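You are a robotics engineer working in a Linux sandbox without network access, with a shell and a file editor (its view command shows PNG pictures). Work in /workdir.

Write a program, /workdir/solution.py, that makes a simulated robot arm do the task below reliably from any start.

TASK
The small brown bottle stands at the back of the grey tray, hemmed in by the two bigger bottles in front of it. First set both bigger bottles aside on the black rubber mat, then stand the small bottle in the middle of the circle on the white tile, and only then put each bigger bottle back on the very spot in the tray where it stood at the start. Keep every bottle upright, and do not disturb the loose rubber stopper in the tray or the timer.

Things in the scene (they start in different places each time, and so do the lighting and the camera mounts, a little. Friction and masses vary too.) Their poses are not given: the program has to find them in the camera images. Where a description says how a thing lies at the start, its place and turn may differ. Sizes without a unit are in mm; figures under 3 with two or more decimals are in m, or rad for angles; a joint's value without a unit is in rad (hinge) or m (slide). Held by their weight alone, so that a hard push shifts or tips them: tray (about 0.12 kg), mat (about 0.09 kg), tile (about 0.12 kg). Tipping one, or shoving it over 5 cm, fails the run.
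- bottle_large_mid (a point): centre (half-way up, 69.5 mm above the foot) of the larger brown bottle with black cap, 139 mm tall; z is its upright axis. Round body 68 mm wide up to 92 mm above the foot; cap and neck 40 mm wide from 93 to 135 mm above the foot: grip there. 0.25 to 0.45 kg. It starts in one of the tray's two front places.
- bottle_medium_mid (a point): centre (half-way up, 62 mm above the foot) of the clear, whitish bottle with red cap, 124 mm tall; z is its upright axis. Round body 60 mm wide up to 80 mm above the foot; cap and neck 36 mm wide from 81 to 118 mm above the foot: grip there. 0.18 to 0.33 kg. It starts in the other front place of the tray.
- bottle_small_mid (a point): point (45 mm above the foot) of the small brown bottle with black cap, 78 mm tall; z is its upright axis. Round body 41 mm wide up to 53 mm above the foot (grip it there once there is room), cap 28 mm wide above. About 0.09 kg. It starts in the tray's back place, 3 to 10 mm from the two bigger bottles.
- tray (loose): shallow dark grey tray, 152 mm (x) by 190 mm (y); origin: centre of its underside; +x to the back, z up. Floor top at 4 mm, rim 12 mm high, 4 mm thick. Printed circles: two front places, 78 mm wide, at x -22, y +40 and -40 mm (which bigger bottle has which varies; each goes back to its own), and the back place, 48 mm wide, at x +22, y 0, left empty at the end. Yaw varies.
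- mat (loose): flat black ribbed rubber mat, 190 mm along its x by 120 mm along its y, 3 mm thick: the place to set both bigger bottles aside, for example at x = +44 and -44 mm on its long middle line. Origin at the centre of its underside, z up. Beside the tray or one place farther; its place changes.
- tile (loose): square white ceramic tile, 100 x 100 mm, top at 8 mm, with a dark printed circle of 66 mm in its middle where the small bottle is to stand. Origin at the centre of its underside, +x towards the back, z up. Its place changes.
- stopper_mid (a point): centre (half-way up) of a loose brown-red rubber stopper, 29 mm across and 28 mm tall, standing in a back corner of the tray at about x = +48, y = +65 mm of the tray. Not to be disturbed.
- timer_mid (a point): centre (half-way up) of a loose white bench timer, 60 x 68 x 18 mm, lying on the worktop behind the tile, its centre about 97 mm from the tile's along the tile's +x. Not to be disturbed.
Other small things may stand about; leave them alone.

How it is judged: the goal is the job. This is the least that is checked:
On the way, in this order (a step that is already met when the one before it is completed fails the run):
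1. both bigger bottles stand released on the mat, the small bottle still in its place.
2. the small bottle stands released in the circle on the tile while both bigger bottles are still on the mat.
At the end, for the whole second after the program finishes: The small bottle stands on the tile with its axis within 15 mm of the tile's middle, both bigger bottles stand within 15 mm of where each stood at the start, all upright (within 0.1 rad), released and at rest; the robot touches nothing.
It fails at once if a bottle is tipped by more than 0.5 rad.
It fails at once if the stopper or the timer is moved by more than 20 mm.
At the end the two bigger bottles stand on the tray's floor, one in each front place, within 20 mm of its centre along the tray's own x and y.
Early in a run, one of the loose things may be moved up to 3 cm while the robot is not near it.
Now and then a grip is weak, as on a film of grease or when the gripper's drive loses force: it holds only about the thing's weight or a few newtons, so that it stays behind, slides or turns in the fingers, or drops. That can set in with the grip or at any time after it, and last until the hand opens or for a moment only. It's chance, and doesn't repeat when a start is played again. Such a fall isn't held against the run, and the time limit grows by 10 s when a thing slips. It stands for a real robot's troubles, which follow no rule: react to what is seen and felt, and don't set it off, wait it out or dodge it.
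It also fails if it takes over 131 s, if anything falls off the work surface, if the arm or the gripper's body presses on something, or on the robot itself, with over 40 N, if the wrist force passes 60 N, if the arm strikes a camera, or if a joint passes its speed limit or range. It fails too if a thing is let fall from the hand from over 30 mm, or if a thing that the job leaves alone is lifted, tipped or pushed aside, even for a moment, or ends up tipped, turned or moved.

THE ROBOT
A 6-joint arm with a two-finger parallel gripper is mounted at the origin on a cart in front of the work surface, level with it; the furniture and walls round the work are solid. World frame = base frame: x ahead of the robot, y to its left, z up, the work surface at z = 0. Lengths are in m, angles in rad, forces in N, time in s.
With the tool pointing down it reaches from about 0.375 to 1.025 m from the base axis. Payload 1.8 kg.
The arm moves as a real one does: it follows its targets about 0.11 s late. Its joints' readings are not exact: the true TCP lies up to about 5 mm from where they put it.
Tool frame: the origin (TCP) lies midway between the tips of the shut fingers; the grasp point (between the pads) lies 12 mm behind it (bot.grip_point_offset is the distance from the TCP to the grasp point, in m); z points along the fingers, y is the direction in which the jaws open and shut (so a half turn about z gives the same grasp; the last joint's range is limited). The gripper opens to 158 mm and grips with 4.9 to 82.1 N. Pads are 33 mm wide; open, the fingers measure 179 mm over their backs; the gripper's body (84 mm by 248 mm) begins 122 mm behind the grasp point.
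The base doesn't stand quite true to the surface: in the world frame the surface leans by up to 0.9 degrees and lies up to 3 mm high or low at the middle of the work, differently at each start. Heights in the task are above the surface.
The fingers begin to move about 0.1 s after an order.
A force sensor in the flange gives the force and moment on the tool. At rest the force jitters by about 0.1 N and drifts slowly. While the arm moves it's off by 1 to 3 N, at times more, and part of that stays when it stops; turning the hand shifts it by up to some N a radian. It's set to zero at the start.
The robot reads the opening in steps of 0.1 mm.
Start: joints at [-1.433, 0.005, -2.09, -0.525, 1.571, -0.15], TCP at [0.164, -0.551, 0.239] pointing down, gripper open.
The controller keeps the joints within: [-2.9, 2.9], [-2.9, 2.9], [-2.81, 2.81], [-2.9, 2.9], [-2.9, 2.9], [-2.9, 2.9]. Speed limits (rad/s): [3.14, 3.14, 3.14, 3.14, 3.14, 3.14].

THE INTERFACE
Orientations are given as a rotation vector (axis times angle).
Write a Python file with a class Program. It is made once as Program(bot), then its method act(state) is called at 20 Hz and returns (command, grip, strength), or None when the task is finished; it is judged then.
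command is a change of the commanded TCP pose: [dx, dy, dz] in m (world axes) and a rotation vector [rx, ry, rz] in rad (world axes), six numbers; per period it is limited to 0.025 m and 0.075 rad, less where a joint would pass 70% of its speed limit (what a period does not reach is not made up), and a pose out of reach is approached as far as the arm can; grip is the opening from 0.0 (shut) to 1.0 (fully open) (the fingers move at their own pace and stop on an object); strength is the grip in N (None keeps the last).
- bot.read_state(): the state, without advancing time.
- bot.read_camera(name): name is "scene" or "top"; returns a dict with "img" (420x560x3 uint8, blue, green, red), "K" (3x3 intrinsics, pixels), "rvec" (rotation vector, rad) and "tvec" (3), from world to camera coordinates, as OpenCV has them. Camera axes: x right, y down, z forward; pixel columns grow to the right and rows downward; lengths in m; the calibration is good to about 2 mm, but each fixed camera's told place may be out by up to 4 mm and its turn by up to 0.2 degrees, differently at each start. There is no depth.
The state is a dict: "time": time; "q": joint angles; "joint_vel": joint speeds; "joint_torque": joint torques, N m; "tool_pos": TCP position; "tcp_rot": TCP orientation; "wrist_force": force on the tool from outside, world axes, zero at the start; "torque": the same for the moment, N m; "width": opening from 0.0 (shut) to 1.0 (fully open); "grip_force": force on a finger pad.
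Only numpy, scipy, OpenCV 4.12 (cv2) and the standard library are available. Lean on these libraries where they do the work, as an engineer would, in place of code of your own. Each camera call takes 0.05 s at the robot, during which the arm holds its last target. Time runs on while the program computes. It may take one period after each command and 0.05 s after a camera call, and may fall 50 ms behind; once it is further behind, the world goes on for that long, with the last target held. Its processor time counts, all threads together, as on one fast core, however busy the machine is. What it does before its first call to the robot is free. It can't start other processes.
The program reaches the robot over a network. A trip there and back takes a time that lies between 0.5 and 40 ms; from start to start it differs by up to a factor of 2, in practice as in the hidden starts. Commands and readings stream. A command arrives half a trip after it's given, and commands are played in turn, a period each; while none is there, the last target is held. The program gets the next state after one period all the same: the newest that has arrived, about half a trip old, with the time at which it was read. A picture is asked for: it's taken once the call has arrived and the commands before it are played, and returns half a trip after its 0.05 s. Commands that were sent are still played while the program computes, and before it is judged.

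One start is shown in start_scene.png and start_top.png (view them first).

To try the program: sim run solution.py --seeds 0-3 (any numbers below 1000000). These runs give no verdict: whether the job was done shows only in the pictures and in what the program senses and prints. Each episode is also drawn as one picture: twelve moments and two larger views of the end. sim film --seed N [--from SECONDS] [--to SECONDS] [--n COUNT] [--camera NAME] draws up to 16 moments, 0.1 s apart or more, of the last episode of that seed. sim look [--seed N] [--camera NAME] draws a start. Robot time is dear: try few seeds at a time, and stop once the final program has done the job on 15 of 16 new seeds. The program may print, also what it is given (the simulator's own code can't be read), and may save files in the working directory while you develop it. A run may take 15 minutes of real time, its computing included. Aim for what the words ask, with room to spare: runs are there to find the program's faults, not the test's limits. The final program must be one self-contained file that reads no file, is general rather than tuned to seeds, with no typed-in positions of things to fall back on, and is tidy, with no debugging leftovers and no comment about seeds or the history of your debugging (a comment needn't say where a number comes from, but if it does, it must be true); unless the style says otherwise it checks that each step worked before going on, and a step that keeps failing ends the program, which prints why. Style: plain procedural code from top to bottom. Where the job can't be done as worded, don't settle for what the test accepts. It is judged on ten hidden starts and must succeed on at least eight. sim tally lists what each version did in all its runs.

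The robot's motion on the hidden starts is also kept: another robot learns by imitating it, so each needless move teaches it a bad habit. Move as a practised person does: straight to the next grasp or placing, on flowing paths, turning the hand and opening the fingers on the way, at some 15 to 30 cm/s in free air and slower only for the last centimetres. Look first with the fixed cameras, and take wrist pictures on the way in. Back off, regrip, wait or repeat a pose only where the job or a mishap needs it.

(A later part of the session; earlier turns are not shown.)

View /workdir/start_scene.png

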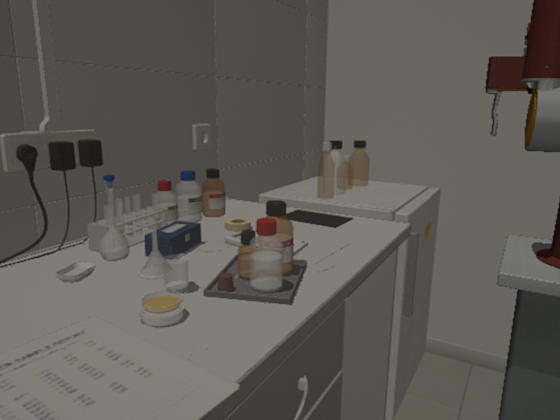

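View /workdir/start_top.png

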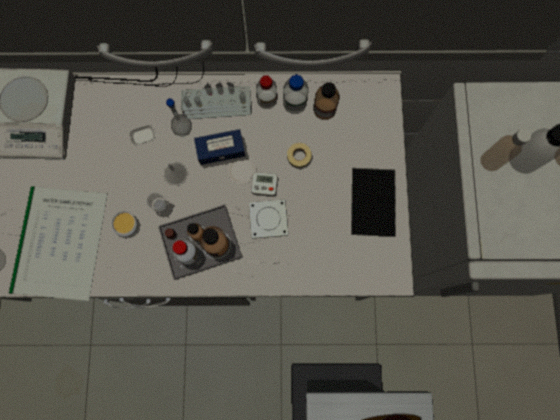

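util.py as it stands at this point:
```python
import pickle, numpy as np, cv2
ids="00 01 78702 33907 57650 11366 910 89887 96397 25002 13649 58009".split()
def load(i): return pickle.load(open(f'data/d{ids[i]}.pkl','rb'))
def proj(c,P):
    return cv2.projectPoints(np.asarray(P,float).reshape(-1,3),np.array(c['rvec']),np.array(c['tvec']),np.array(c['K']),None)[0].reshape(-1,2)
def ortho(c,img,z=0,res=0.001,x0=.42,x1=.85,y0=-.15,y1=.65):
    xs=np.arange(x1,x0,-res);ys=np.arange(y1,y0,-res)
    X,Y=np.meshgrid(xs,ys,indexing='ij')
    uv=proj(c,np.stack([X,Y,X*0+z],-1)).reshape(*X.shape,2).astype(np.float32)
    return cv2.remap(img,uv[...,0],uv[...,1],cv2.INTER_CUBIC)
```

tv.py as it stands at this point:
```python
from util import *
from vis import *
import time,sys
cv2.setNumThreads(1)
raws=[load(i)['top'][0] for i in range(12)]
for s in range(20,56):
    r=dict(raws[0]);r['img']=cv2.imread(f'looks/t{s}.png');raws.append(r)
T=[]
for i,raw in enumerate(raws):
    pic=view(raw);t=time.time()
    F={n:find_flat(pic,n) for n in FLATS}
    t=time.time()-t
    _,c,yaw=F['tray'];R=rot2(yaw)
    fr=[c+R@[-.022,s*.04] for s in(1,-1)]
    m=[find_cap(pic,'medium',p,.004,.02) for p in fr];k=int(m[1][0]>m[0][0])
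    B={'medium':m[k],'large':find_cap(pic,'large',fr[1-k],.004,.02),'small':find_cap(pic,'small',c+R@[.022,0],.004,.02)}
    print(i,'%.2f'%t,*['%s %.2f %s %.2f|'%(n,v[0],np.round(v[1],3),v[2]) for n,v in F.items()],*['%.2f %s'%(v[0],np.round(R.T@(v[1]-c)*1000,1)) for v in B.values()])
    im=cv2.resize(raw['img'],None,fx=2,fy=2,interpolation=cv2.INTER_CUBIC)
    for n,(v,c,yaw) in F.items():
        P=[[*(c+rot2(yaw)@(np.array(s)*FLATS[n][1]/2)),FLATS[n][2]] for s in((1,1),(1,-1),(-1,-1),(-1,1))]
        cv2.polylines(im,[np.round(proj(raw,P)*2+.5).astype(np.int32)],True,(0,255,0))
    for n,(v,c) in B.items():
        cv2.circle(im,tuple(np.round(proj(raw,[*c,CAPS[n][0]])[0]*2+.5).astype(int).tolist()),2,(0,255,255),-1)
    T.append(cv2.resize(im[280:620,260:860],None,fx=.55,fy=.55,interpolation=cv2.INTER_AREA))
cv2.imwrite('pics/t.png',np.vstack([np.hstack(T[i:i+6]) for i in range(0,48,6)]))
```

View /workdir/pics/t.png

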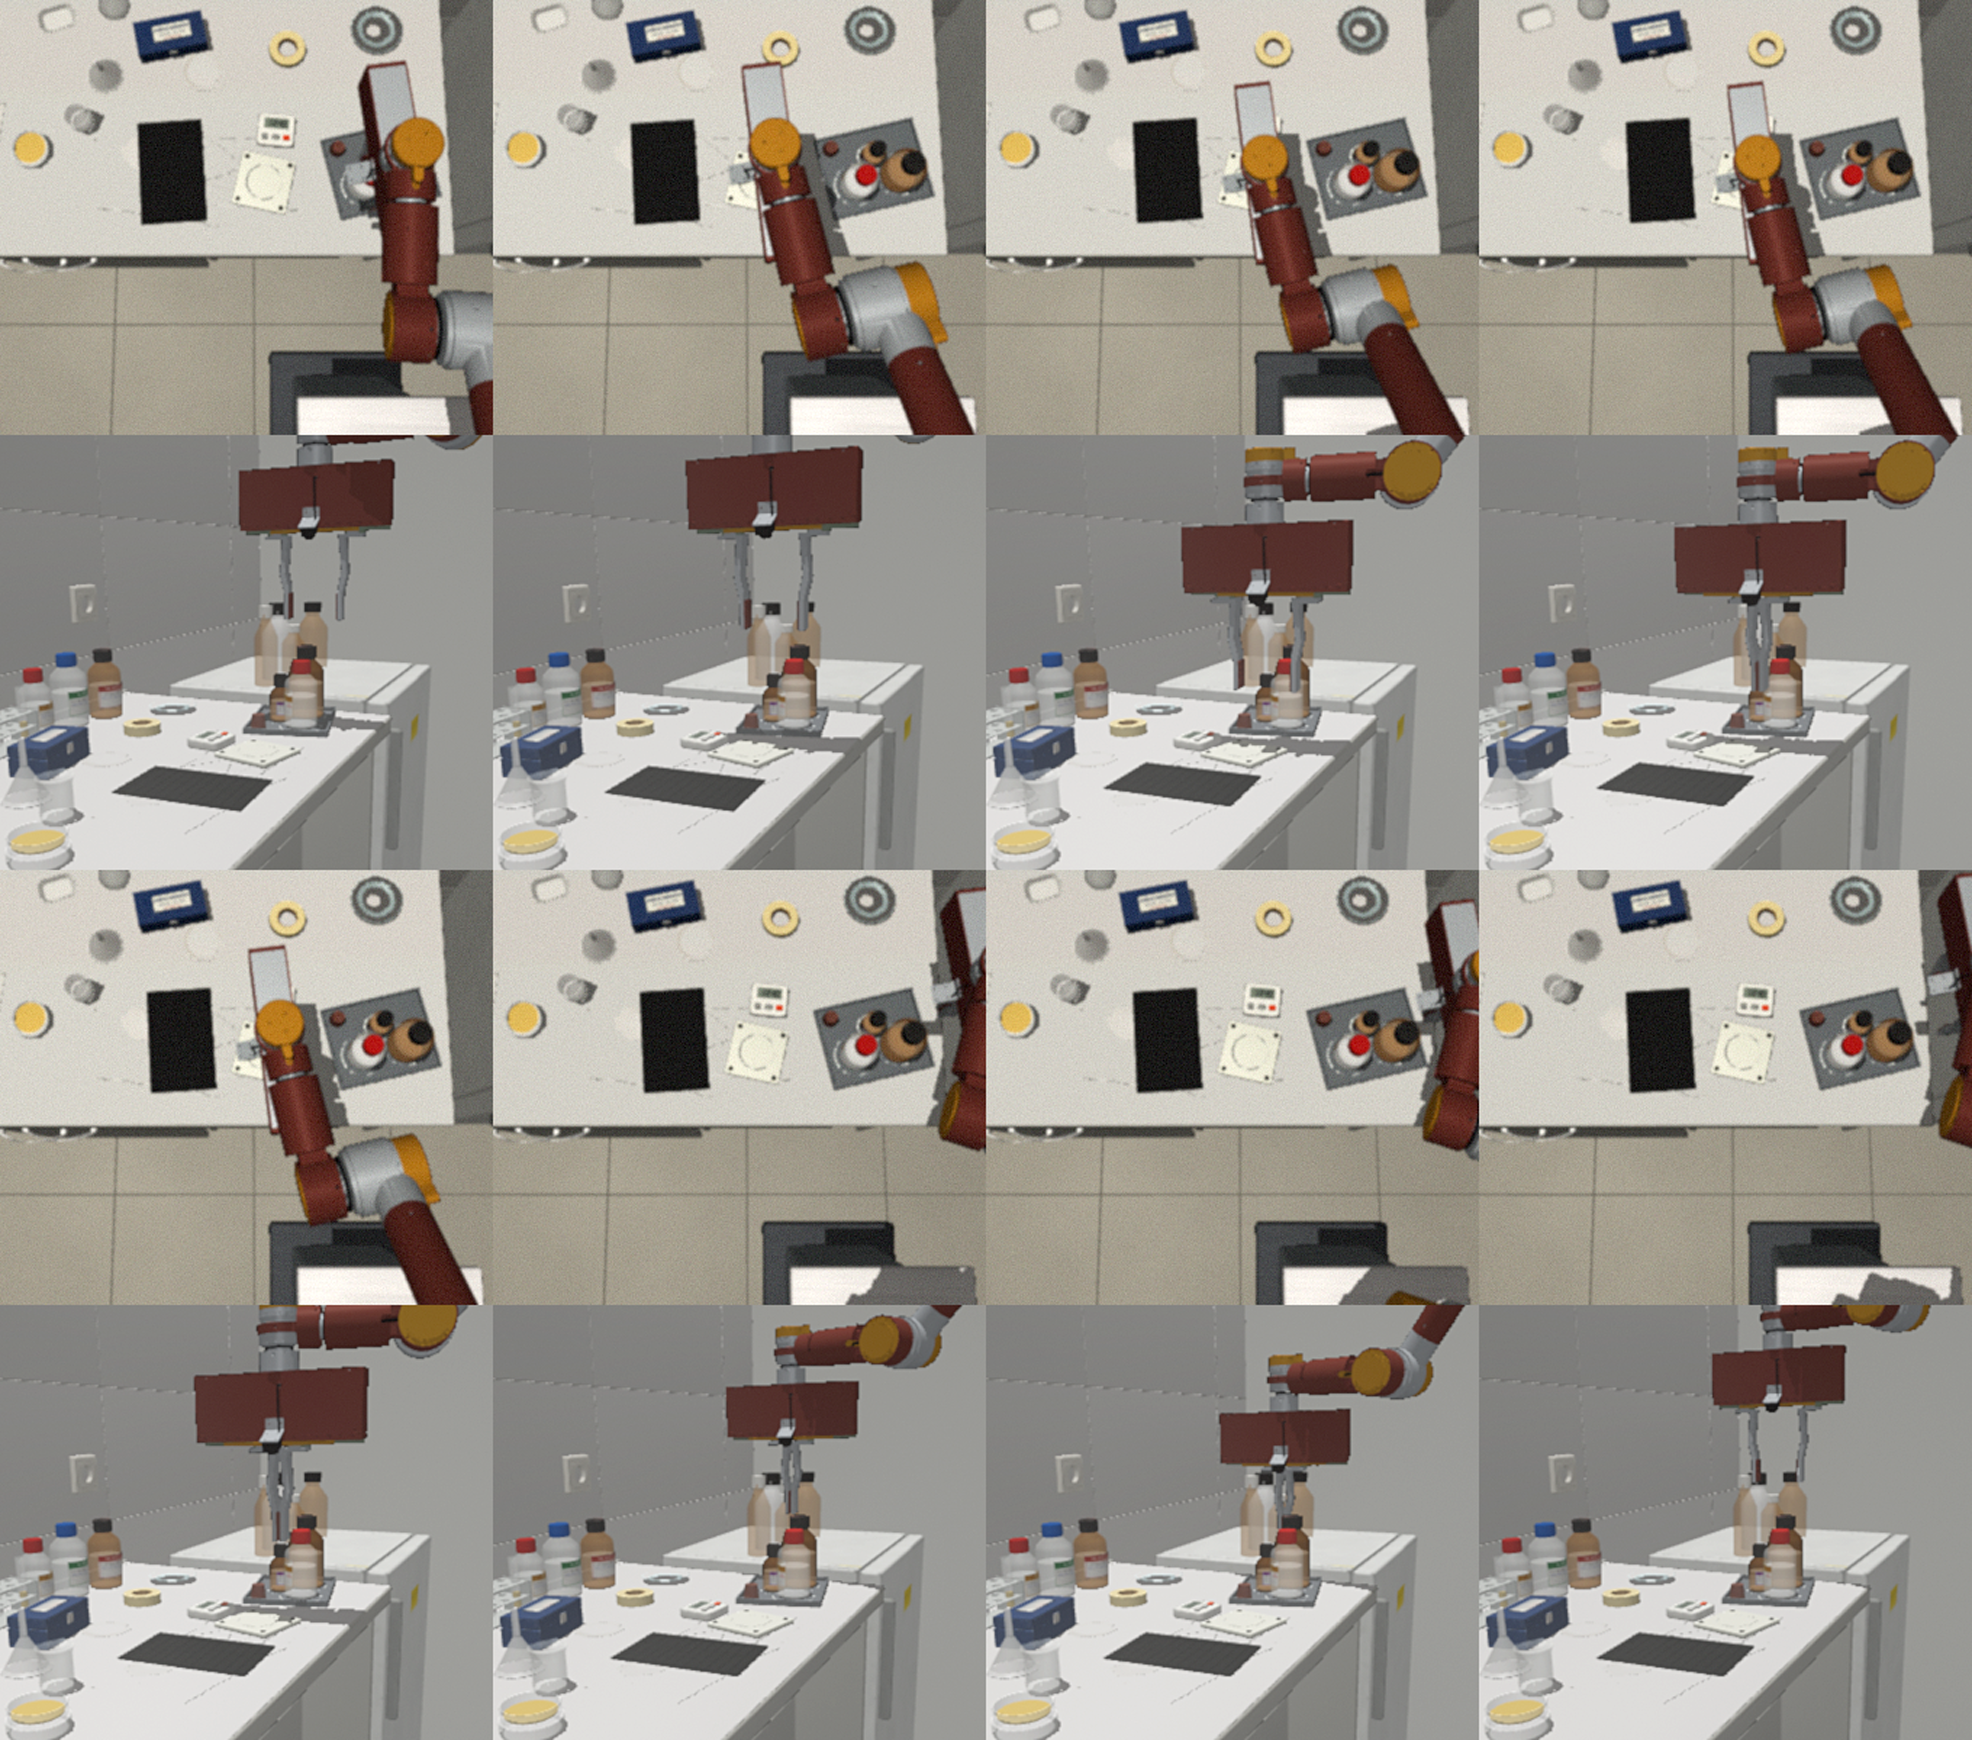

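```bash
cd /workdir; sed -i 's/"00 01/"01 00/' util.py; cat > solution.py <<'E'
"""Free the small bottle from the tray, stand it on the tile, put the bigger bottles back.

The top camera finds the things. The hand points down, with its jaws along the tray's x, and
carries each bottle low and round the others. The wrist force tells when a bottle stands, the
finger opening when one is lost. The job is a generator that yields one command per period.
"""
from types import SimpleNamespace

import cv2
import numpy as np
from scipy.spatial.transform import Rotation

PERIOD = 0.05
START_TARGET = (0.164, -0.551, 0.239)   # commanded TCP at the start; the arm sags below it until it moves
STROKE = 0.158

# Flat things: outline, height of the outline as seen from above, height that a bottle stands at.
FLATS = {
    "tray": SimpleNamespace(size=np.array([0.152, 0.190]), edge=0.007, floor=0.004),
    "mat": SimpleNamespace(size=np.array([0.190, 0.120]), edge=0.002, floor=0.003),
    "tile": SimpleNamespace(size=np.array([0.100, 0.100]), edge=0.008, floor=0.008),
}
# Bottles: body, cap as it looks, fingertip height above the foot, width there, grip in N.
BOTTLES = {
    "large": SimpleNamespace(height=0.139, radius=0.034, cap_radius=0.019, cap_height=0.027,
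                             tips=0.106, width=0.040, strength=22.0),
    "medium": SimpleNamespace(height=0.124, radius=0.030, cap_radius=0.017, cap_height=0.025,
                              tips=0.092, width=0.036, strength=20.0),
    "small": SimpleNamespace(height=0.078, radius=0.0205, cap_radius=0.013, cap_height=0.020,
                             tips=0.031, width=0.041, strength=14.0),
}
FRONT_PLACES = np.array([[-0.022, 0.040], [-0.022, -0.040]])    # in the tray's frame
BACK_PLACE = np.array([0.022, 0.0])
STOPPER_PLACE = np.array([0.048, 0.065])
TIMER_PLACE = np.array([0.097, 0.0])                            # in the tile's frame
TILE_DOTS = 0.040 * np.array([[1, 1], [1, -1], [-1, 1], [-1, -1]])
MAT_PLACE = np.array([0.050, 0.0])                              # in the mat's frame, and its mirror image

SEARCH_CENTRE, SEARCH_REACH = np.array([0.58, 0.20]), np.array([0.19, 0.35])    # the free worktop
CARRY_X = (0.42, 0.72)      # between the worktop's front edge and the clutter at its back
FLAT_SCORE, CAP_SCORE = 0.42, 0.35

TRAVEL_HEIGHT = 0.172       # of the empty fingertips, above every bottle
LIFT = 0.048                # a bottle that slides down leaves the fingers before it can drag
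FREE_SPEED, CARRY_SPEED, VERTICAL_SPEED, CREEP_SPEED = 0.30, 0.22, 0.20, 0.025
ACCELERATION = 0.8
CREEP = 0.009               # height above the expected touch-down at which creeping begins
TOUCH_FORCE, BUMP_FORCE = 3.5, 10.0
ATTEMPTS = 4


class Failure(Exception):
    """The job cannot go on."""


# ---------------------------------------------------------------- geometry

def turn(angle):
    return np.array([[np.cos(angle), -np.sin(angle)], [np.sin(angle), np.cos(angle)]])


def to_world(flat, point):
    return flat.xy + turn(flat.yaw) @ point


def to_local(flat, xy):
    return turn(-flat.yaw) @ (xy - flat.xy)


def hand_down(yaw):
    """The tool pointing down, its jaws moving along the direction yaw."""
    return Rotation.from_euler("xz", [np.pi, yaw - np.pi / 2])


# ---------------------------------------------------------------- finding things in a picture

def take_picture(bot):
    shot = bot.read_camera("top")
    rotation = cv2.Rodrigues(np.asarray(shot["rvec"], float))[0]
    shift = np.asarray(shot["tvec"], float).ravel()
    colour = shot["img"].astype(np.float32)
    return SimpleNamespace(colour=colour, grey=np.log(cv2.cvtColor(colour, cv2.COLOR_BGR2GRAY) + 10),
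                           projection=np.asarray(shot["K"]) @ np.c_[rotation, shift], eye=-rotation.T @ shift)


def plan_view(picture, image, centre, cells, z, step, yaw=0.0):
    """The plane at height z round centre; rows run along the turned x, columns along the turned y."""
    axes = turn(yaw) * step
    plane = np.zeros((4, 3))
    plane[:2, :2], plane[:2, 2], plane[2:, 2] = axes[:, ::-1], centre - axes @ cells, (z, 1)
    return cv2.warpPerspective(image, picture.projection @ plane, (2 * int(cells[1]) + 1, 2 * int(cells[0]) + 1),
                               flags=cv2.INTER_LINEAR | cv2.WARP_INVERSE_MAP, borderMode=cv2.BORDER_REPLICATE)


def window(image, cells, offset):
    """The image's middle, cells to each side, read offset cells away."""
    row, column = (np.array(image.shape) - 1) / 2 + offset
    return cv2.getRectSubPix(image, (2 * int(cells[1]) + 1, 2 * int(cells[0]) + 1), (column, row))


def peak(score):
    """Value of the maximum and its sub-cell offset from the middle."""
    i, j = np.unravel_index(np.argmax(score), score.shape)
    at = np.array([i, j], float)
    for axis, (line, k) in enumerate(((score[:, j], i), (score[i], j))):
        if 0 < k < len(line) - 1:
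            before, top, after = line[k - 1:k + 2]
            at[axis] += 0.5 * (before - after) / min(before - 2 * top + after, -1e-9)
    return float(score[i, j]), at - (np.array(score.shape) - 1) / 2


def slopes(image, step):
    """Change over 8 mm along the rows' and the columns' direction."""
    smooth = cv2.GaussianBlur(image, (0, 0), 0.0015 / step)
    return [cv2.Sobel(smooth, cv2.CV_32F, axis, 1 - axis, scale=0.001 / step) for axis in (0, 1)]


def side_evidence(view, size, cells, step):
    """For each side of a dark rectangle, how well it shows at each place of the centre."""
    sides = []
    for axis, slope in enumerate(slopes(view, step)):
        length = int(0.9 * size[1 - axis] / step) | 1
        edge = cv2.blur(np.tanh(slope / 0.5), (1, length) if axis else (length, 1))
        sides += [sign * window(edge, cells, sign * size * np.eye(2)[axis] / 2 / step) for sign in (1, -1)]
    return sides


def dot_evidence(view, cells, step):
    """For each of the tile's corner dots, how well it shows on a bright ground."""
    smooth = cv2.GaussianBlur(view, (0, 0), 0.0015 / step)
    ground = cv2.morphologyEx(smooth, cv2.MORPH_CLOSE, np.ones((int(0.014 / step) | 1,) * 2, np.uint8))
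    bright = np.clip((ground - np.percentile(view[::4, ::4], 85) + 0.7) / 0.3, 0, 1).astype(np.float32)
    dots = np.tanh((ground - smooth) / 0.4) * bright
    return [window(dots, cells, dot / step) for dot in TILE_DOTS]


def match_flat(picture, name, centre, reach, yaws, step):
    flat, matches = FLATS[name], []
    for yaw in yaws:
        cells = np.ceil(np.abs(turn(yaw)) @ reach / step)
        view = plan_view(picture, picture.grey, centre, cells + np.ceil((flat.size / 2 + 0.012) / step),
                         flat.edge, step, yaw)
        parts = dot_evidence(view, cells, step) if name == "tile" else side_evidence(view, flat.size, cells, step)
        score, at = peak((np.mean(parts, 0) + np.min(parts, 0)) / 2)
        matches.append(SimpleNamespace(score=score, xy=centre + turn(yaw) @ at * step, yaw=yaw))
    return max(matches, key=lambda match: match.score)


def find_flat(picture, name, centre, reach, yaw, yaw_reach):
    """The best pose of the tray, mat or tile within reach of a guess."""
    rough = match_flat(picture, name, centre, reach, yaw + np.arange(-yaw_reach, yaw_reach + 0.01, 0.08), 0.0035)
    return match_flat(picture, name, rough.xy, np.full(2, 0.006), rough.yaw + 0.02 * np.arange(-2, 3), 0.002)


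def find_bottle(picture, name, guess, floor, reach):
    """The best place of an upright bottle within reach of a guess, by the outline of its cap."""
    bottle, step = BOTTLES[name], 0.0015
    z = floor + bottle.height - bottle.cap_height / 2
    cells = np.full(2, np.ceil(reach / step))
    blue, green, red = cv2.split(plan_view(picture, picture.colour, guess, cells + 22, z, step))
    if name == "medium":
        features = [2.5 * (green - red) / (green + red + 30)]                  # red cap
    else:
        features = [np.log(red + 15), 3 * (red - blue) / (red + blue + 60)]    # dark cap on a brown shoulder
    lean = (guess - picture.eye[:2]) / (picture.eye[2] - z) * bottle.cap_height / 2
    votes = []
    for feature in features:
        along_x, along_y = slopes(feature, step)
        for angle in np.linspace(0, 2 * np.pi, 20, endpoint=False):
            normal = turn(angle)[:, 0]
            rim = (normal * bottle.cap_radius + np.sign(normal @ lean) * lean) / step
            votes.append(np.tanh(normal[0] * window(along_x, cells, rim) + normal[1] * window(along_y, cells, rim)))
    score, at = peak(np.mean(votes, 0))
    return SimpleNamespace(score=score, xy=guess + at * step)


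def hidden(eye, hand, yaw, xy, z, radius):
    """Whether the gripper or the wrist link, with the TCP at hand, covers a disc for the camera."""
    share = np.linspace(0, 1, 9)[:, None]
    body = hand[:2] + (2 * share - 1) * 0.11 * turn(yaw)[:, 0]
    to_base = turn(np.arcsin(0.13 / np.linalg.norm(hand[:2])) * -1) @ -hand[:2] / np.linalg.norm(hand[:2])
    link = hand[:2] + share * 0.25 * to_base
    for points, height, half_width in ((body, 0.135, 0.045), (body, 0.235, 0.045), (link, 0.33, 0.045)):
        scale = (eye[2] - z) / (eye[2] - hand[2] - height)
        shadow = eye[:2] + (points - eye[:2]) * scale
        if np.linalg.norm(shadow - xy, axis=1).min() < half_width * scale + radius:
            return True
    return False


# ---------------------------------------------------------------- keeping track of the scene

def survey(job):
    """Find everything, with the arm still out of the way."""
    picture = take_picture(job.bot)
    job.eye = picture.eye
    for name in FLATS:
        job.flats[name] = find_flat(picture, name, SEARCH_CENTRE, SEARCH_REACH, 0.0, 0.80 if name == "tile" else 0.56)
        if job.flats[name].score < FLAT_SCORE:
            raise Failure(f"cannot find the {name}")
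    tray, floor = job.flats["tray"], FLATS["tray"].floor
    reds = [find_bottle(picture, "medium", to_world(tray, place), floor, 0.02) for place in FRONT_PLACES]
    side = int(reds[1].score > reds[0].score)
    for name, place in (("medium", FRONT_PLACES[side]), ("large", FRONT_PLACES[1 - side]), ("small", BACK_PLACE)):
        match = find_bottle(picture, name, to_world(tray, place), floor, 0.02)
        if match.score < CAP_SCORE:
            raise Failure(f"cannot find the {name} bottle")
        job.bottles[name] = SimpleNamespace(xy=match.xy, floor=floor, home=to_local(tray, match.xy),
                                            seen=True, left_at=None, doubt=0.04)
    job.timer = to_world(job.flats["tile"], TIMER_PLACE)


def look(job):
    """Update what the arm does not hide."""
    hand = np.asarray(job.state["tool_pos"])
    picture = take_picture(job.bot)
    for name, flat in job.flats.items():
        if not hidden(job.eye, hand, job.yaw, flat.xy, 0.0, FLATS[name].size[1] / 2):
            match = find_flat(picture, name, flat.xy, np.full(2, 0.04), flat.yaw, 0.16)
            if match.score >= FLAT_SCORE:
                job.flats[name] = match
    for name, known in job.bottles.items():
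        if bottle_hidden(job, name, hand):
            continue
        match = find_bottle(picture, name, known.xy, known.floor, known.doubt)
        if match.score >= CAP_SCORE:
            if known.left_at is not None:
                learn_jaw_error(job, known.left_at - match.xy)
            known.xy, known.seen, known.left_at, known.doubt = match.xy, True, None, 0.04


def bottle_hidden(job, name, hand):
    known, bottle = job.bottles[name], BOTTLES[name]
    return hidden(job.eye, hand, job.yaw, known.xy, known.floor + bottle.height, bottle.cap_radius + 0.005)


def learn_jaw_error(job, difference):
    """The jaws centre a bottle, so where it is then seen tells how arm and camera disagree along them."""
    error = difference @ turn(job.yaw)[:, 0]
    if abs(error) < 0.015:
        job.jaw_errors.append(error)


def arm_offset(job):
    """What to add to a place in the camera's terms to get the TCP there."""
    return turn(job.yaw)[:, 0] * (np.mean(job.jaw_errors) if job.jaw_errors else 0.0)


# ---------------------------------------------------------------- planning moves

def profile(distance, speed):
    """Share of a move done after each period: even speed between two smooth ramps."""
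    distance = max(abs(distance), 1e-4)
    speed = min(speed, np.sqrt(distance * ACCELERATION))
    ramp = np.hanning(int(np.ceil(speed / ACCELERATION / PERIOD)) + 3)[1:-1] ** 0.5
    done = np.cumsum(np.convolve(np.ones(int(np.ceil(distance / speed / PERIOD))), ramp))
    return done / done[-1]


def hop(route, z_start, z_top, z_end, speed, rise_first, sink_last):
    """TCP points for rising, following a route and sinking, blended into one move.

    The hand rises straight by rise_first and sinks straight for the last sink_last.
    Also returns the share of the route that is done at each point.
    """
    lengths = np.r_[0, np.cumsum(np.linalg.norm(np.diff(route, axis=0), axis=1))]
    rise, sink = z_top - z_start, z_top - z_end
    up, along, down = profile(rise, VERTICAL_SPEED), profile(lengths[-1], speed), profile(sink, VERTICAL_SPEED)
    set_off = int(np.searchsorted(up * abs(rise), min(rise_first, abs(rise)))) if rise_first > 0 else 0
    overlap = min(int(np.searchsorted(down * abs(sink), sink - sink_last)), 8)
    descend = max(set_off + len(along) - overlap, 0)
    ticks = np.arange(max(len(up), set_off + len(along), descend + len(down) * (abs(sink) > 1e-4)))
    up, along, down = (np.interp(ticks - begin, np.arange(len(part)), part, left=0.0)
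                       for part, begin in ((up, 0), (along, set_off), (down, descend)))
    xy = [np.interp(along * lengths[-1], lengths, route[:, axis]) for axis in (0, 1)]
    return np.c_[xy[0], xy[1], z_start + up * rise - down * sink], along


def free_route(start, end):
    """A straight line, bent outwards where it would pass too near the base."""
    line = np.linspace(start, end, 60)
    radii = np.linalg.norm(line, axis=1)
    bulge = np.sin(np.linspace(0, np.pi, 60)) * max(min(0.44, radii[0], radii[-1]) - radii.min(), 0.0)
    return line * (1 + bulge / radii)[:, None]


def carry_route(job, name, start, end):
    """The shortest gentle curve that keeps a carried bottle off the others, the stopper and the timer."""
    span = end - start
    across = np.array([-span[1], span[0]]) / max(np.linalg.norm(span), 1e-6)
    handles = np.array([(share, side) for share in (0.0, 0.17, 0.33) for side in np.linspace(-0.24, 0.24, 17)])
    pulls = handles[:, :1] * span, handles[:, 1:] * across
    t = np.linspace(0, 1, 30)[:, None]
    curves = ((1 - t) ** 3 * start + 3 * t * (1 - t) ** 2 * (start + pulls[0] + pulls[1])[:, None, None]
              + 3 * t ** 2 * (1 - t) * (end - pulls[0] + pulls[1])[None, :, None] + t ** 3 * end)
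    curves = (curves @ [1, 1j]).reshape(-1, len(t))
    steps = np.abs(np.diff(curves))
    own = BOTTLES[name].radius
    swept = max(own, 0.036)     # the small bottle is narrower than the fingers round it
    obstacles = [(known.xy, BOTTLES[other].radius + swept, 0.022, 3000.0)
                 for other, known in job.bottles.items() if other != name]
    obstacles += [(to_world(job.flats["tray"], STOPPER_PLACE), 0.015 + own, 0.010, 100.0),
                  (job.timer, 0.040 + own, 0.010, 100.0)]
    intrusion = 500.0 * np.abs(curves.real - np.clip(curves.real, min(CARRY_X[0], start[0], end[0]),
                                                      max(CARRY_X[1], start[0], end[0])))
    from_start, from_end = np.abs(curves - curves[:, :1]), np.abs(curves - curves[:, -1:])
    for xy, radius, margin, weight in obstacles:
        distance = np.abs(curves - complex(*xy))
        wanted = np.minimum(radius + margin, np.minimum(distance[:, :1] + 0.4 * from_start,
                                                        distance[:, -1:] + 0.4 * from_end))
        intrusion += weight * np.maximum(wanted - distance, 0)
    best = curves[np.argmin((steps * (1 + intrusion[:, 1:])).sum(axis=1))]
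    return np.c_[best.real, best.imag]


# ---------------------------------------------------------------- moving

def command(job, target, yaw=None):
    """Spend one period going to target."""
    yaw = job.yaw if yaw is None else yaw
    change = target - job.target
    change *= min(1.0, 0.024 / max(np.linalg.norm(change), 1e-9))
    twist = yaw - job.yaw
    job.target, job.yaw = job.target + change, yaw
    job.state = yield np.r_[change, 0.0, 0.0, twist], job.opening / STROKE, job.strength
    job.lifting.append(float(job.state["wrist_force"][2]))


def gap(job):
    return job.state["width"] * STROKE


def settle(job):
    """Wait until the arm has nearly caught up with its target."""
    for _ in range(10):
        if np.linalg.norm(job.state["tool_pos"] - job.target) < 0.004:
            return
        yield from command(job, job.target)


def rise_needed(job):
    """How far the fingertips must rise to get clear of a bottle between or beside them."""
    tops = [known.floor + BOTTLES[name].height + 0.008 for name, known in job.bottles.items()
            if np.linalg.norm(known.xy - job.target[:2]) < 0.07]
    return max(tops, default=0.0) - job.target[2]


def step_aside(job, names):
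    """Move the empty hand just far enough for the camera to see these bottles, and look."""
    spots = [job.target[:2] + [0.0, side * distance] for distance in np.arange(0.0, 0.45, 0.02) for side in (-1, 1)]
    for spot in spots:
        hands = [np.r_[spot + [0.0, slack], TRAVEL_HEIGHT] for slack in (-0.02, 0.02)]
        if -0.22 < spot[1] < 0.50 and not any(bottle_hidden(job, name, hand) for name in names for hand in hands):
            break
    points, _ = hop(free_route(job.target[:2], spot), job.target[2], TRAVEL_HEIGHT, TRAVEL_HEIGHT,
                    FREE_SPEED, rise_needed(job), 0.0)
    for point in points:
        yield from command(job, point)
    yield from settle(job)
    look(job)


def reach(job, name):
    """Bring the open fingers round a bottle. False if they bump into something."""
    known, bottle = job.bottles[name], BOTTLES[name]
    aim = known.xy + arm_offset(job)
    z = known.floor + bottle.tips
    points, shares = hop(free_route(job.target[:2], aim), job.target[2], TRAVEL_HEIGHT, z,
                         FREE_SPEED, rise_needed(job), bottle.height - bottle.tips + 0.005)
    first_yaw, last_yaw = job.yaw, job.flats["tray"].yaw if job.first_reach else job.yaw
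    job.first_reach = False
    looked, correction = np.linalg.norm(aim - job.target[:2]) < 0.25, np.zeros(2)
    rest = np.median(job.lifting[-5:])
    for point, share in zip(points, shares):
        if share > 0.15 or shares[0] > 0.15:
            job.opening = bottle.width + 0.044
        if not looked and np.linalg.norm(aim - job.state["tool_pos"][:2]) < 0.23:
            look(job)
            looked = True
        correction += 0.25 * (known.xy + arm_offset(job) - aim - correction)
        yield from command(job, point + np.r_[correction, 0.0], first_yaw + share * (last_yaw - first_yaw))
        if job.lifting[-1] - rest > BUMP_FORCE:
            return False
    yield from settle(job)
    return True


def close_fingers(job, name):
    """Close on a bottle, looking round meanwhile. True if the fingers stop at its width."""
    bottle = BOTTLES[name]
    job.opening, job.strength = 0.0, bottle.strength
    yield from command(job, job.target)
    look(job)
    for _ in range(20):
        before = gap(job)
        yield from command(job, job.target)
        if abs(gap(job) - before) < 0.0003 and gap(job) < bottle.width + 0.02:
            break
    return abs(gap(job) - bottle.width) < 0.006


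def open_fingers(job, name):
    job.opening = BOTTLES[name].width + 0.030
    for _ in range(15):
        yield from command(job, job.target)
        if gap(job) > job.opening - 0.020:
            return
    raise Failure("the fingers do not open")


def carry(job, name, goal, floor):
    """Lift the held bottle, carry it to goal and lower it until it stands. False if it is lost."""
    known, width = job.bottles[name], gap(job)
    z_start = job.target[2]
    z_end = z_start - known.floor + floor
    route = carry_route(job, name, job.target[:2], goal + arm_offset(job))
    points, shares = hop(route, z_start, z_start + LIFT, z_end + CREEP, CARRY_SPEED, 0.032, 0.022)
    sink = CREEP_SPEED * PERIOD
    slowed = len(points) - 1
    while points[slowed - 1, 2] - points[slowed, 2] < sink and shares[slowed - 1] == 1:
        slowed -= 1
    creep = [np.r_[points[-1, :2], z] for z in np.arange(points[slowed, 2] - sink, z_end - 0.025, -sink)]
    weighed = None
    for point, share in zip([*points[:slowed + 1], *creep], [*shares[:slowed + 1], *np.ones(len(creep))]):
        yield from command(job, point)
        if abs(gap(job) - width) > 0.004:
            return False
        if share == 1:
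            weighed = np.median(job.lifting[-14:]) if weighed is None else weighed
            if job.lifting[-1] - weighed > TOUCH_FORCE:
                yield from command(job, np.r_[point[:2], job.state["tool_pos"][2]])
                return True
    return False


# ---------------------------------------------------------------- the job

def goal_of(job, step):
    return to_world(job.flats[step.flat], step.place)


def stands_at_goal(job, step):
    return np.linalg.norm(job.bottles[step.name].xy - goal_of(job, step)) < step.tolerance


def find_again(job, name):
    """After a mishap: get out of the way and find the bottle."""
    known = job.bottles[name]
    known.seen, known.left_at = False, None
    yield from step_aside(job, [name])
    if not known.seen:
        raise Failure(f"the {name} bottle is not to be seen upright")


def move_bottle(job, step, previous):
    """Move one bottle to its goal. The previous step is checked before this bottle is lifted."""
    name, known = step.name, job.bottles[step.name]
    for _ in range(ATTEMPTS):
        if not ((yield from reach(job, name)) and (yield from close_fingers(job, name))):
            print(f"missed the {name} bottle")
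            yield from open_fingers(job, name)
            yield from find_again(job, name)
            continue
        if previous and not stands_at_goal(job, previous):
            yield from open_fingers(job, name)
            yield from confirm(job, previous)
            continue
        placed = yield from carry(job, name, goal_of(job, step), FLATS[step.flat].floor)
        hand = np.asarray(job.state["tool_pos"])[:2]
        known.xy, known.floor, known.seen, known.left_at = hand - arm_offset(job), FLATS[step.flat].floor, False, hand
        yield from open_fingers(job, name)
        if placed:
            return
        print(f"the {name} bottle slipped")
        known.doubt = 0.08
        yield from find_again(job, name)
    raise Failure(f"could not move the {name} bottle to the {step.flat} in {ATTEMPTS} attempts")


def confirm(job, step):
    """Make sure by sight that a step's bottle stands at its goal, and move it there if not."""
    for _ in range(ATTEMPTS):
        if not job.bottles[step.name].seen:
            yield from find_again(job, step.name)
        if stands_at_goal(job, step):
            return
        print(f"the {step.name} bottle is off its place on the {step.flat}")
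        yield from move_bottle(job, step, None)
    raise Failure(f"the {step.name} bottle does not stay at its place on the {step.flat}")


def run(job):
    survey(job)
    near, far = sorted(("large", "medium"), key=lambda n: np.linalg.norm(job.bottles[n].xy - job.flats["mat"].xy))
    steps = [SimpleNamespace(name=name, flat=flat, place=place, tolerance=tolerance) for name, flat, place, tolerance in (
        (near, "mat", MAT_PLACE, 0.035),
        (far, "mat", -MAT_PLACE, 0.035),
        ("small", "tile", np.zeros(2), 0.010),
        (far, "tray", job.bottles[far].home, 0.010),
        (near, "tray", job.bottles[near].home, 0.010))]
    for step, previous in zip(steps, [None] + steps):
        yield from move_bottle(job, step, previous)
    yield from step_aside(job, [near, far])
    for step in steps[2:]:
        yield from confirm(job, step)
    print("done")


class Program:
    def __init__(self, bot):
        cv2.setNumThreads(1)
        state = bot.read_state()
        jaws = -Rotation.from_rotvec(state["tcp_rot"]).as_matrix()[:2, 1]
        self.job = SimpleNamespace(
            bot=bot, state=state, target=np.array(START_TARGET), yaw=np.arctan2(jaws[1], jaws[0]),
            opening=STROKE, strength=None, lifting=[0.0], first_reach=True,
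            flats={}, bottles={}, timer=None, eye=None, jaw_errors=[])
        self.commands = run(self.job)
        self.started = False

    def act(self, state):
        try:
            order = self.commands.send(state if self.started else None)
            self.started = True
            return order
        except StopIteration:
            return None
        except Failure as reason:
            print(f"stopped: {reason}")
            return None
E
cat > tv.py <<'E'
from util import *
import solution as S, time
from types import SimpleNamespace as N
cv2.setNumThreads(1)
raws=[load(i)['top'][0] for i in range(12)]
for s in range(20,56):
    r=dict(raws[0]);r['img']=cv2.imread(f'looks/t{s}.png');raws.append(r)
def job(raw): return N(bot=N(read_camera=lambda n:raw),flats={},bottles={},jaw_errors=[],yaw=0,state={'tool_pos':np.array([.16,-.55,.24])})
J=[]
for i,raw in enumerate(raws):
    j=job(raw);t=time.time()
    try:S.survey(j)
    except S.Failure as e: print(i,e,j.flats);continue
    t1=time.time();S.look(j);t2=time.time();pic=S.take_picture(j.bot);J.append((j,pic))
    print(i,'%.2f %.3f'%(t1-t,t2-t1),*['%s %.2f %s %.2f|'%(n,v.score,np.round(v.xy,3),v.yaw) for n,v in j.flats.items()],*['%.2f %s'%(S.find_bottle(pic,n,v.xy,.004,.01).score,np.round(v.home*1000,1)) for n,v in j.bottles.items()])
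for n,b in S.BOTTLES.items():
    r0=b.cap_radius
    for dr in (-2,-1,-.5,0,.5,1,2):
        b.cap_radius=r0+dr/1000
        print(n,round(b.cap_radius,4),np.round(np.mean([S.find_bottle(p,n,j.bottles[n].xy,.004,.01).score for j,p in J[:12]]),3),end='; ')
    print();b.cap_radius=r0
E
python3 tv.py
cat > overl.py <<'E'
from util import *
import solution as S
log,pics=pickle.load(open('exp1.pkl','rb'))
T=[]
for st,t,s in [pics[i] for i in (0,1,2,6)]:
    pic=S.take_picture(type('B',(),{'read_camera':staticmethod(lambda n:t)}))
    im=cv2.resize(cv2.convertScaleAbs(t['img'],alpha=1.4),None,fx=2,fy=2)
    for x in np.arange(.3,.85,.01):
        for y in np.arange(-.3,.6,.01):
            if S.hidden(pic.eye,st['tool_pos'],.12,np.array([x,y]),0,0): cv2.circle(im,tuple((proj(t,[x,y,0])[0]*2).astype(int).tolist()),1,(0,255,0),-1)
    T.append(im[240:740,400:1100])
cv2.imwrite('pics/t.png',np.vstack([np.hstack(T[:2]),np.hstack(T[2:])]))
E
python3 overl.py
```

View /workdir/pics/t.png

```text
0 0.38 0.080 tray 0.91 [0.553 0.001] 0.22| mat 0.99 [0.55  0.386] 0.06| tile 0.87 [0.529 0.216] -0.22| 0.88 [-21.2  37. ] 0.52 [-20.7 -42.9] 0.52 [24.6 -4.5]
1 0.36 0.097 tray 0.92 [0.523 0.293] 0.12| mat 0.99 [ 0.64  -0.047] -0.02| tile 0.86 [0.58  0.097] -0.02| 0.91 [-18.6 -40.7] 0.61 [-18.9  39.3] 0.54 [26.   1.5]
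2 0.34 0.070 tray 0.85 [0.635 0.175] 0.10| mat 0.99 [0.592 0.362] -0.14| tile 0.84 [ 0.602 -0.022] 0.20| 0.87 [-20.6  40.3] 0.48 [-20.4 -39.7] 0.52 [26.3  0.9]
3 0.36 0.088 tray 0.83 [0.536 0.402] -0.20| mat 0.99 [ 0.596 -0.04 ] -0.10| tile 0.89 [0.589 0.113] 0.14| 0.89 [-22.2 -38.4] 0.48 [-23.2  40. ] 0.53 [24.3  3. ]
4 0.33 0.071 tray 0.87 [0.57  0.135] 0.02| mat 0.99 [0.562 0.392] -0.10| tile 0.90 [ 0.541 -0.066] -0.02| 0.94 [-18.2  40. ] 0.55 [-19.8 -39.8] 0.53 [26.9 -1.2]
5 0.41 0.065 tray 0.86 [ 0.542 -0.002] -0.10| mat 0.99 [0.556 0.259] -0.14| tile 0.87 [0.518 0.476] -0.02| 0.91 [-18.9  36.1] 0.45 [-19.8 -44. ] 0.52 [25.3 -4.7]
6 0.36 0.063 tray 0.76 [0.552 0.002] -0.08| mat 0.98 [0.511 0.194] -0.06| tile 0.83 [0.521 0.36 ] 0.18| 0.83 [-18.8 -42.1] 0.54 [-18.6  39. ] 0.45 [26.7 -2.6]
7 0.47 0.059 tray 0.92 [0.584 0.097] 0.22| mat 1.00 [0.509 0.458] 0.10| tile 0.91 [0.553 0.274] 0.28| 0.90 [-21.6 -43.2] 0.61 [-22.3  37.7] 0.52 [24.4 -3.7]
8 0.39 0.050 tray 0.77 [0.602 0.195] 0.22| mat 0.99 [ 0.515 -0.014] -0.04| tile 0.88 [0.57  0.436] -0.24| 0.93 [-19.1  38.8] 0.51 [-19.1 -41.4] 0.54 [26.7 -1.6]
9 0.43 0.084 tray 0.84 [0.537 0.026] 0.10| mat 0.99 [0.541 0.373] 0.12| tile 0.89 [0.592 0.221] 0.20| 0.91 [-17.9  38.5] 0.49 [-18.5 -41.3] 0.54 [26.6 -3.1]
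10 0.35 0.071 tray 0.86 [0.532 0.043] 0.24| mat 0.98 [0.531 0.417] 0.10| tile 0.84 [0.578 0.243] 0.10| 0.86 [-19.9  35.9] 0.49 [-21.4 -43.4] 0.50 [24.4 -4.6]
11 0.43 0.081 tray 0.88 [0.487 0.167] 0.20| mat 0.99 [ 0.518 -0.04 ] -0.10| tile 0.85 [0.483 0.372] -0.34| 0.90 [-21.4 -37.6] 0.61 [-20.   43.2] 0.50 [24.   0.7]
12 0.45 0.095 tray 0.75 [0.544 0.255] 0.32| mat 0.97 [0.597 0.076] 0.26| tile 0.88 [0.489 0.477] -0.04| 0.87 [-26.6  37.2] 0.56 [-25.  -41.4] 0.49 [20.3 -0.8]
13 0.46 0.085 tray 0.91 [0.608 0.054] -0.18| mat 0.93 [0.586 0.265] -0.12| tile 0.80 [0.58  0.448] -0.26| 0.83 [-18.6  35.9] 0.43 [-20. -42.] 0.47 [27.3 -2. ]
14 0.43 0.086 tray 0.84 [0.503 0.028] 0.08| mat 0.94 [0.573 0.223] 0.06| tile 0.88 [0.557 0.464] -0.50| 0.88 [-22.  -41.8] 0.56 [-21.5  37.8] 0.52 [23.4 -3.7]
15 0.41 0.082 tray 0.66 [0.554 0.203] 0.32| mat 0.97 [0.514 0.488] -0.02| tile 0.79 [0.675 0.017] 0.14| 0.87 [-20.6  37.7] 0.54 [-21.1 -40.4] 0.51 [24.9 -2.2]
16 0.40 0.069 tray 0.70 [0.623 0.149] -0.04| mat 0.99 [0.568 0.336] -0.12| tile 0.88 [ 0.683 -0.045] -0.04| 0.84 [-20.8  39.5] 0.50 [-22.8 -40.5] 0.51 [25.7 -1.3]
17 0.41 0.066 tray 0.79 [0.618 0.054] 0.18| mat 0.97 [0.602 0.403] 0.16| tile 0.81 [0.602 0.278] 0.10| 0.76 [-21.3 -42.2] 0.48 [-23.   38.6] 0.43 [25.   0.6]
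18 0.42 0.087 tray 0.87 [0.534 0.447] -0.04| mat 0.95 [0.594 0.005] -0.14| tile 0.83 [0.595 0.222] -0.30| 0.83 [-20.4  40.9] 0.56 [-21.2 -39.3] 0.48 [24.5  2.1]
19 0.43 0.071 tray 0.85 [0.668 0.269] -0.18| mat 0.96 [0.584 0.465] -0.06| tile 0.84 [0.687 0.005] -0.36| 0.84 [-20.2  38. ] 0.46 [-20.5 -40.6] 0.51 [26.2 -0.4]
20 0.44 0.101 tray 0.90 [0.487 0.458] 0.08| mat 0.99 [0.622 0.116] 0.20| tile 0.89 [0.573 0.278] -0.08| 0.91 [-18.3  42.2] 0.64 [-18.8 -38.9] 0.54 [26.6  2.6]
21 0.38 0.061 tray 0.87 [0.568 0.172] -0.02| mat 0.98 [0.511 0.413] -0.06| tile 0.90 [ 0.536 -0.029] 0.22| 0.90 [-19.7 -41. ] 0.57 [-21.5  38.3] 0.54 [25.1 -0.9]
22 0.45 0.085 tray 0.83 [0.575 0.012] 0.02| mat 0.95 [0.56  0.249] -0.14| tile 0.82 [0.55  0.424] 0.24| 0.83 [-19.5  34. ] 0.46 [-19.5 -46. ] 0.50 [24.7 -6.4]
23 0.42 0.093 tray 0.93 [0.641 0.036] 0.12| mat 0.96 [0.569 0.363] -0.02| tile 0.85 [0.61 0.24] -0.02| 0.85 [-18.  -43.3] 0.49 [-19.5  37.2] 0.49 [26.6 -4. ]
24 0.40 0.073 tray 0.83 [0.55  0.217] 0.00| mat 0.98 [ 0.593 -0.028] 0.12| tile 0.87 [0.549 0.39 ] -0.00| 0.94 [-20.1 -40.8] 0.55 [-21.8  38.7] 0.52 [25.5 -0.6]
25 0.43 0.084 tray 0.86 [0.57  0.007] 0.00| mat 0.97 [0.564 0.432] -0.08| tile 0.84 [0.576 0.257] -0.46| 0.89 [-20. -43.] 0.56 [-20.5  38.4] 0.50 [25.5 -4.2]
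26 0.41 0.101 tray 0.85 [0.527 0.204] -0.06| mat 0.98 [0.563 0.008] 0.14| tile 0.82 [0.564 0.455] -0.20| 0.85 [-23.2  39.2] 0.50 [-24.4 -40.8] 0.46 [22.6 -0.8]
27 0.38 0.052 tray 0.85 [0.608 0.105] 0.06| mat 0.97 [0.519 0.315] 0.14| tile 0.83 [0.534 0.501] -0.10| 0.78 [-20.7 -41.3] 0.49 [-20.9  39. ] 0.42 [24.8 -2.1]
28 0.48 0.047 tray 0.85 [0.525 0.397] -0.02| mat 0.96 [0.499 0.176] 0.06| tile 0.84 [0.639 0.009] -0.32| 0.87 [-17.6  40.4] 0.57 [-17.4 -40. ] 0.49 [26.4  1.1]
29 0.47 0.077 tray 0.88 [0.547 0.267] 0.04| mat 0.98 [0.523 0.455] -0.12| tile 0.90 [0.515 0.059] 0.22| 0.92 [-20.3 -41. ] 0.57 [-22.2  38.3] 0.51 [24.6 -0.4]
30 0.63 0.090 tray 0.90 [0.61  0.198] -0.10| mat 0.98 [ 0.555 -0.001] -0.10| tile 0.84 [0.612 0.394] 0.14| 0.86 [-16.7 -40.9] 0.49 [-18.6  39.6] 0.45 [27.3  0.2]
31 0.54 0.069 tray 0.90 [0.533 0.457] -0.24| mat 0.98 [0.621 0.212] -0.16| tile 0.86 [ 0.66  -0.008] 0.26| 0.89 [-22.9  41. ] 0.57 [-23.3 -39.6] 0.51 [22.8  3.1]
32 0.52 0.072 tray 0.77 [0.539 0.378] -0.02| mat 0.98 [0.538 0.15 ] -0.18| tile 0.86 [ 0.591 -0.025] -0.68| 0.87 [-17.6  40.6] 0.57 [-18.3 -40.4] 0.49 [26.8  1.2]
33 0.41 0.053 tray 0.87 [0.504 0.046] 0.34| mat 0.94 [0.561 0.273] 0.02| tile 0.86 [0.501 0.455] -0.18| 0.79 [-19.3 -43.8] 0.55 [-19.   37.1] 0.47 [24.4 -3.9]
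34 0.46 0.059 tray 0.84 [0.595 0.229] -0.08| mat 0.96 [0.568 0.447] 0.02| tile 0.80 [0.524 0.023] -0.14| 0.84 [-16.1 -40.9] 0.46 [-16.5  38.7] 0.44 [27.8 -1.2]
35 0.52 0.079 tray 0.80 [0.515 0.381] 0.22| mat 0.98 [0.565 0.194] -0.06| tile 0.88 [ 0.536 -0.009] 0.02| 0.92 [-23.   39.2] 0.55 [-23.5 -41.3] 0.53 [23.4  0.3]
36 0.58 0.083 tray 0.85 [0.592 0.373] 0.16| mat 0.98 [0.508 0.148] -0.08| tile 0.86 [ 0.656 -0.028] -0.46| 0.88 [-19.3 -41.8] 0.51 [-23.5  37.4] 0.51 [26.   0.1]
37 0.52 0.078 tray 0.81 [0.528 0.05 ] 0.26| mat 0.99 [0.514 0.42 ] 0.04| tile 0.89 [0.489 0.277] 0.06| 0.87 [-20.1 -40.9] 0.60 [-19.9  39.9] 0.53 [24.5 -2.4]
38 0.47 0.081 tray 0.85 [0.667 0.214] -0.12| mat 0.99 [0.551 0.397] 0.10| tile 0.86 [ 0.683 -0.023] -0.34| 0.90 [-19.   39.3] 0.50 [-19.5 -41.2] 0.53 [27.7  0.1]
39 0.37 0.071 tray 0.79 [0.524 0.42 ] -0.04| mat 1.00 [ 0.51  -0.013] 0.04| tile 0.90 [0.544 0.158] -0.44| 0.91 [-20.2  42.7] 0.63 [-21.1 -39. ] 0.54 [25.6  2.4]
40 0.35 0.068 tray 0.83 [0.547 0.205] -0.18| mat 0.94 [0.593 0.003] 0.06| tile 0.83 [0.504 0.468] -0.12| 0.90 [-18.   39.8] 0.53 [-20.4 -38.8] 0.51 [26.2 -0.1]
41 0.39 0.085 tray 0.87 [0.515 0.38 ] -0.12| mat 0.97 [0.585 0.183] 0.10| tile 0.81 [0.635 0.029] -0.22| 0.85 [-20.   39.6] 0.52 [-20.  -41.5] 0.45 [24.8  1.2]
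42 0.39 0.083 tray 0.89 [0.534 0.074] 0.22| mat 0.98 [0.521 0.436] 0.02| tile 0.85 [0.527 0.29 ] 0.14| 0.87 [-21.7 -40.9] 0.58 [-22.9  39.5] 0.51 [23.1 -1.9]
43 0.38 0.068 tray 0.83 [0.606 0.221] -0.18| mat 0.99 [ 0.557 -0.018] 0.14| tile 0.88 [0.528 0.405] 0.14| 0.93 [-20.2  39.4] 0.53 [-22.  -41.5] 0.53 [25.7  1.2]
44 0.41 0.094 tray 0.85 [0.54 0.41] 0.00| mat 0.98 [0.541 0.055] -0.10| tile 0.84 [0.581 0.215] 0.04| 0.85 [-20.3 -40.3] 0.53 [-22.8  37.3] 0.49 [23.7  0.5]
45 0.40 0.085 tray 0.88 [0.538 0.248] 0.14| mat 0.97 [ 0.69  -0.012] -0.10| tile 0.91 [0.604 0.449] -0.26| 0.90 [-20.1 -41.6] 0.57 [-21.   38.2] 0.52 [25.  -1.3]
46 0.43 0.079 tray 0.78 [0.58 0.37] 0.18| mat 0.89 [0.616 0.138] -0.06| tile 0.79 [ 0.712 -0.007] 0.28| 0.80 [-19.9 -39.9] 0.43 [-20.5  38.6] 0.42 [24.9 -0.3]
47 0.43 0.065 tray 0.88 [0.575 0.035] 0.44| mat 0.99 [0.64  0.308] 0.26| tile 0.90 [0.565 0.45 ] 0.04| 0.87 [-18.9 -44.3] 0.54 [-19.1  36.7] 0.50 [25.8 -4.9]
large 0.017 0.648; large 0.018 0.61; large 0.0185 0.573; large 0.019 0.528; large 0.0195 0.478; large 0.02 0.428; large 0.021 0.347; 
medium 0.015 0.948; medium 0.016 0.939; medium 0.0165 0.922; medium 0.017 0.895; medium 0.0175 0.853; medium 0.018 0.791; medium 0.019 0.606; 
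small 0.011 0.56; small 0.012 0.554; small 0.0125 0.54; small 0.013 0.517; small 0.0135 0.485; small 0.014 0.446; small 0.015 0.366;
```

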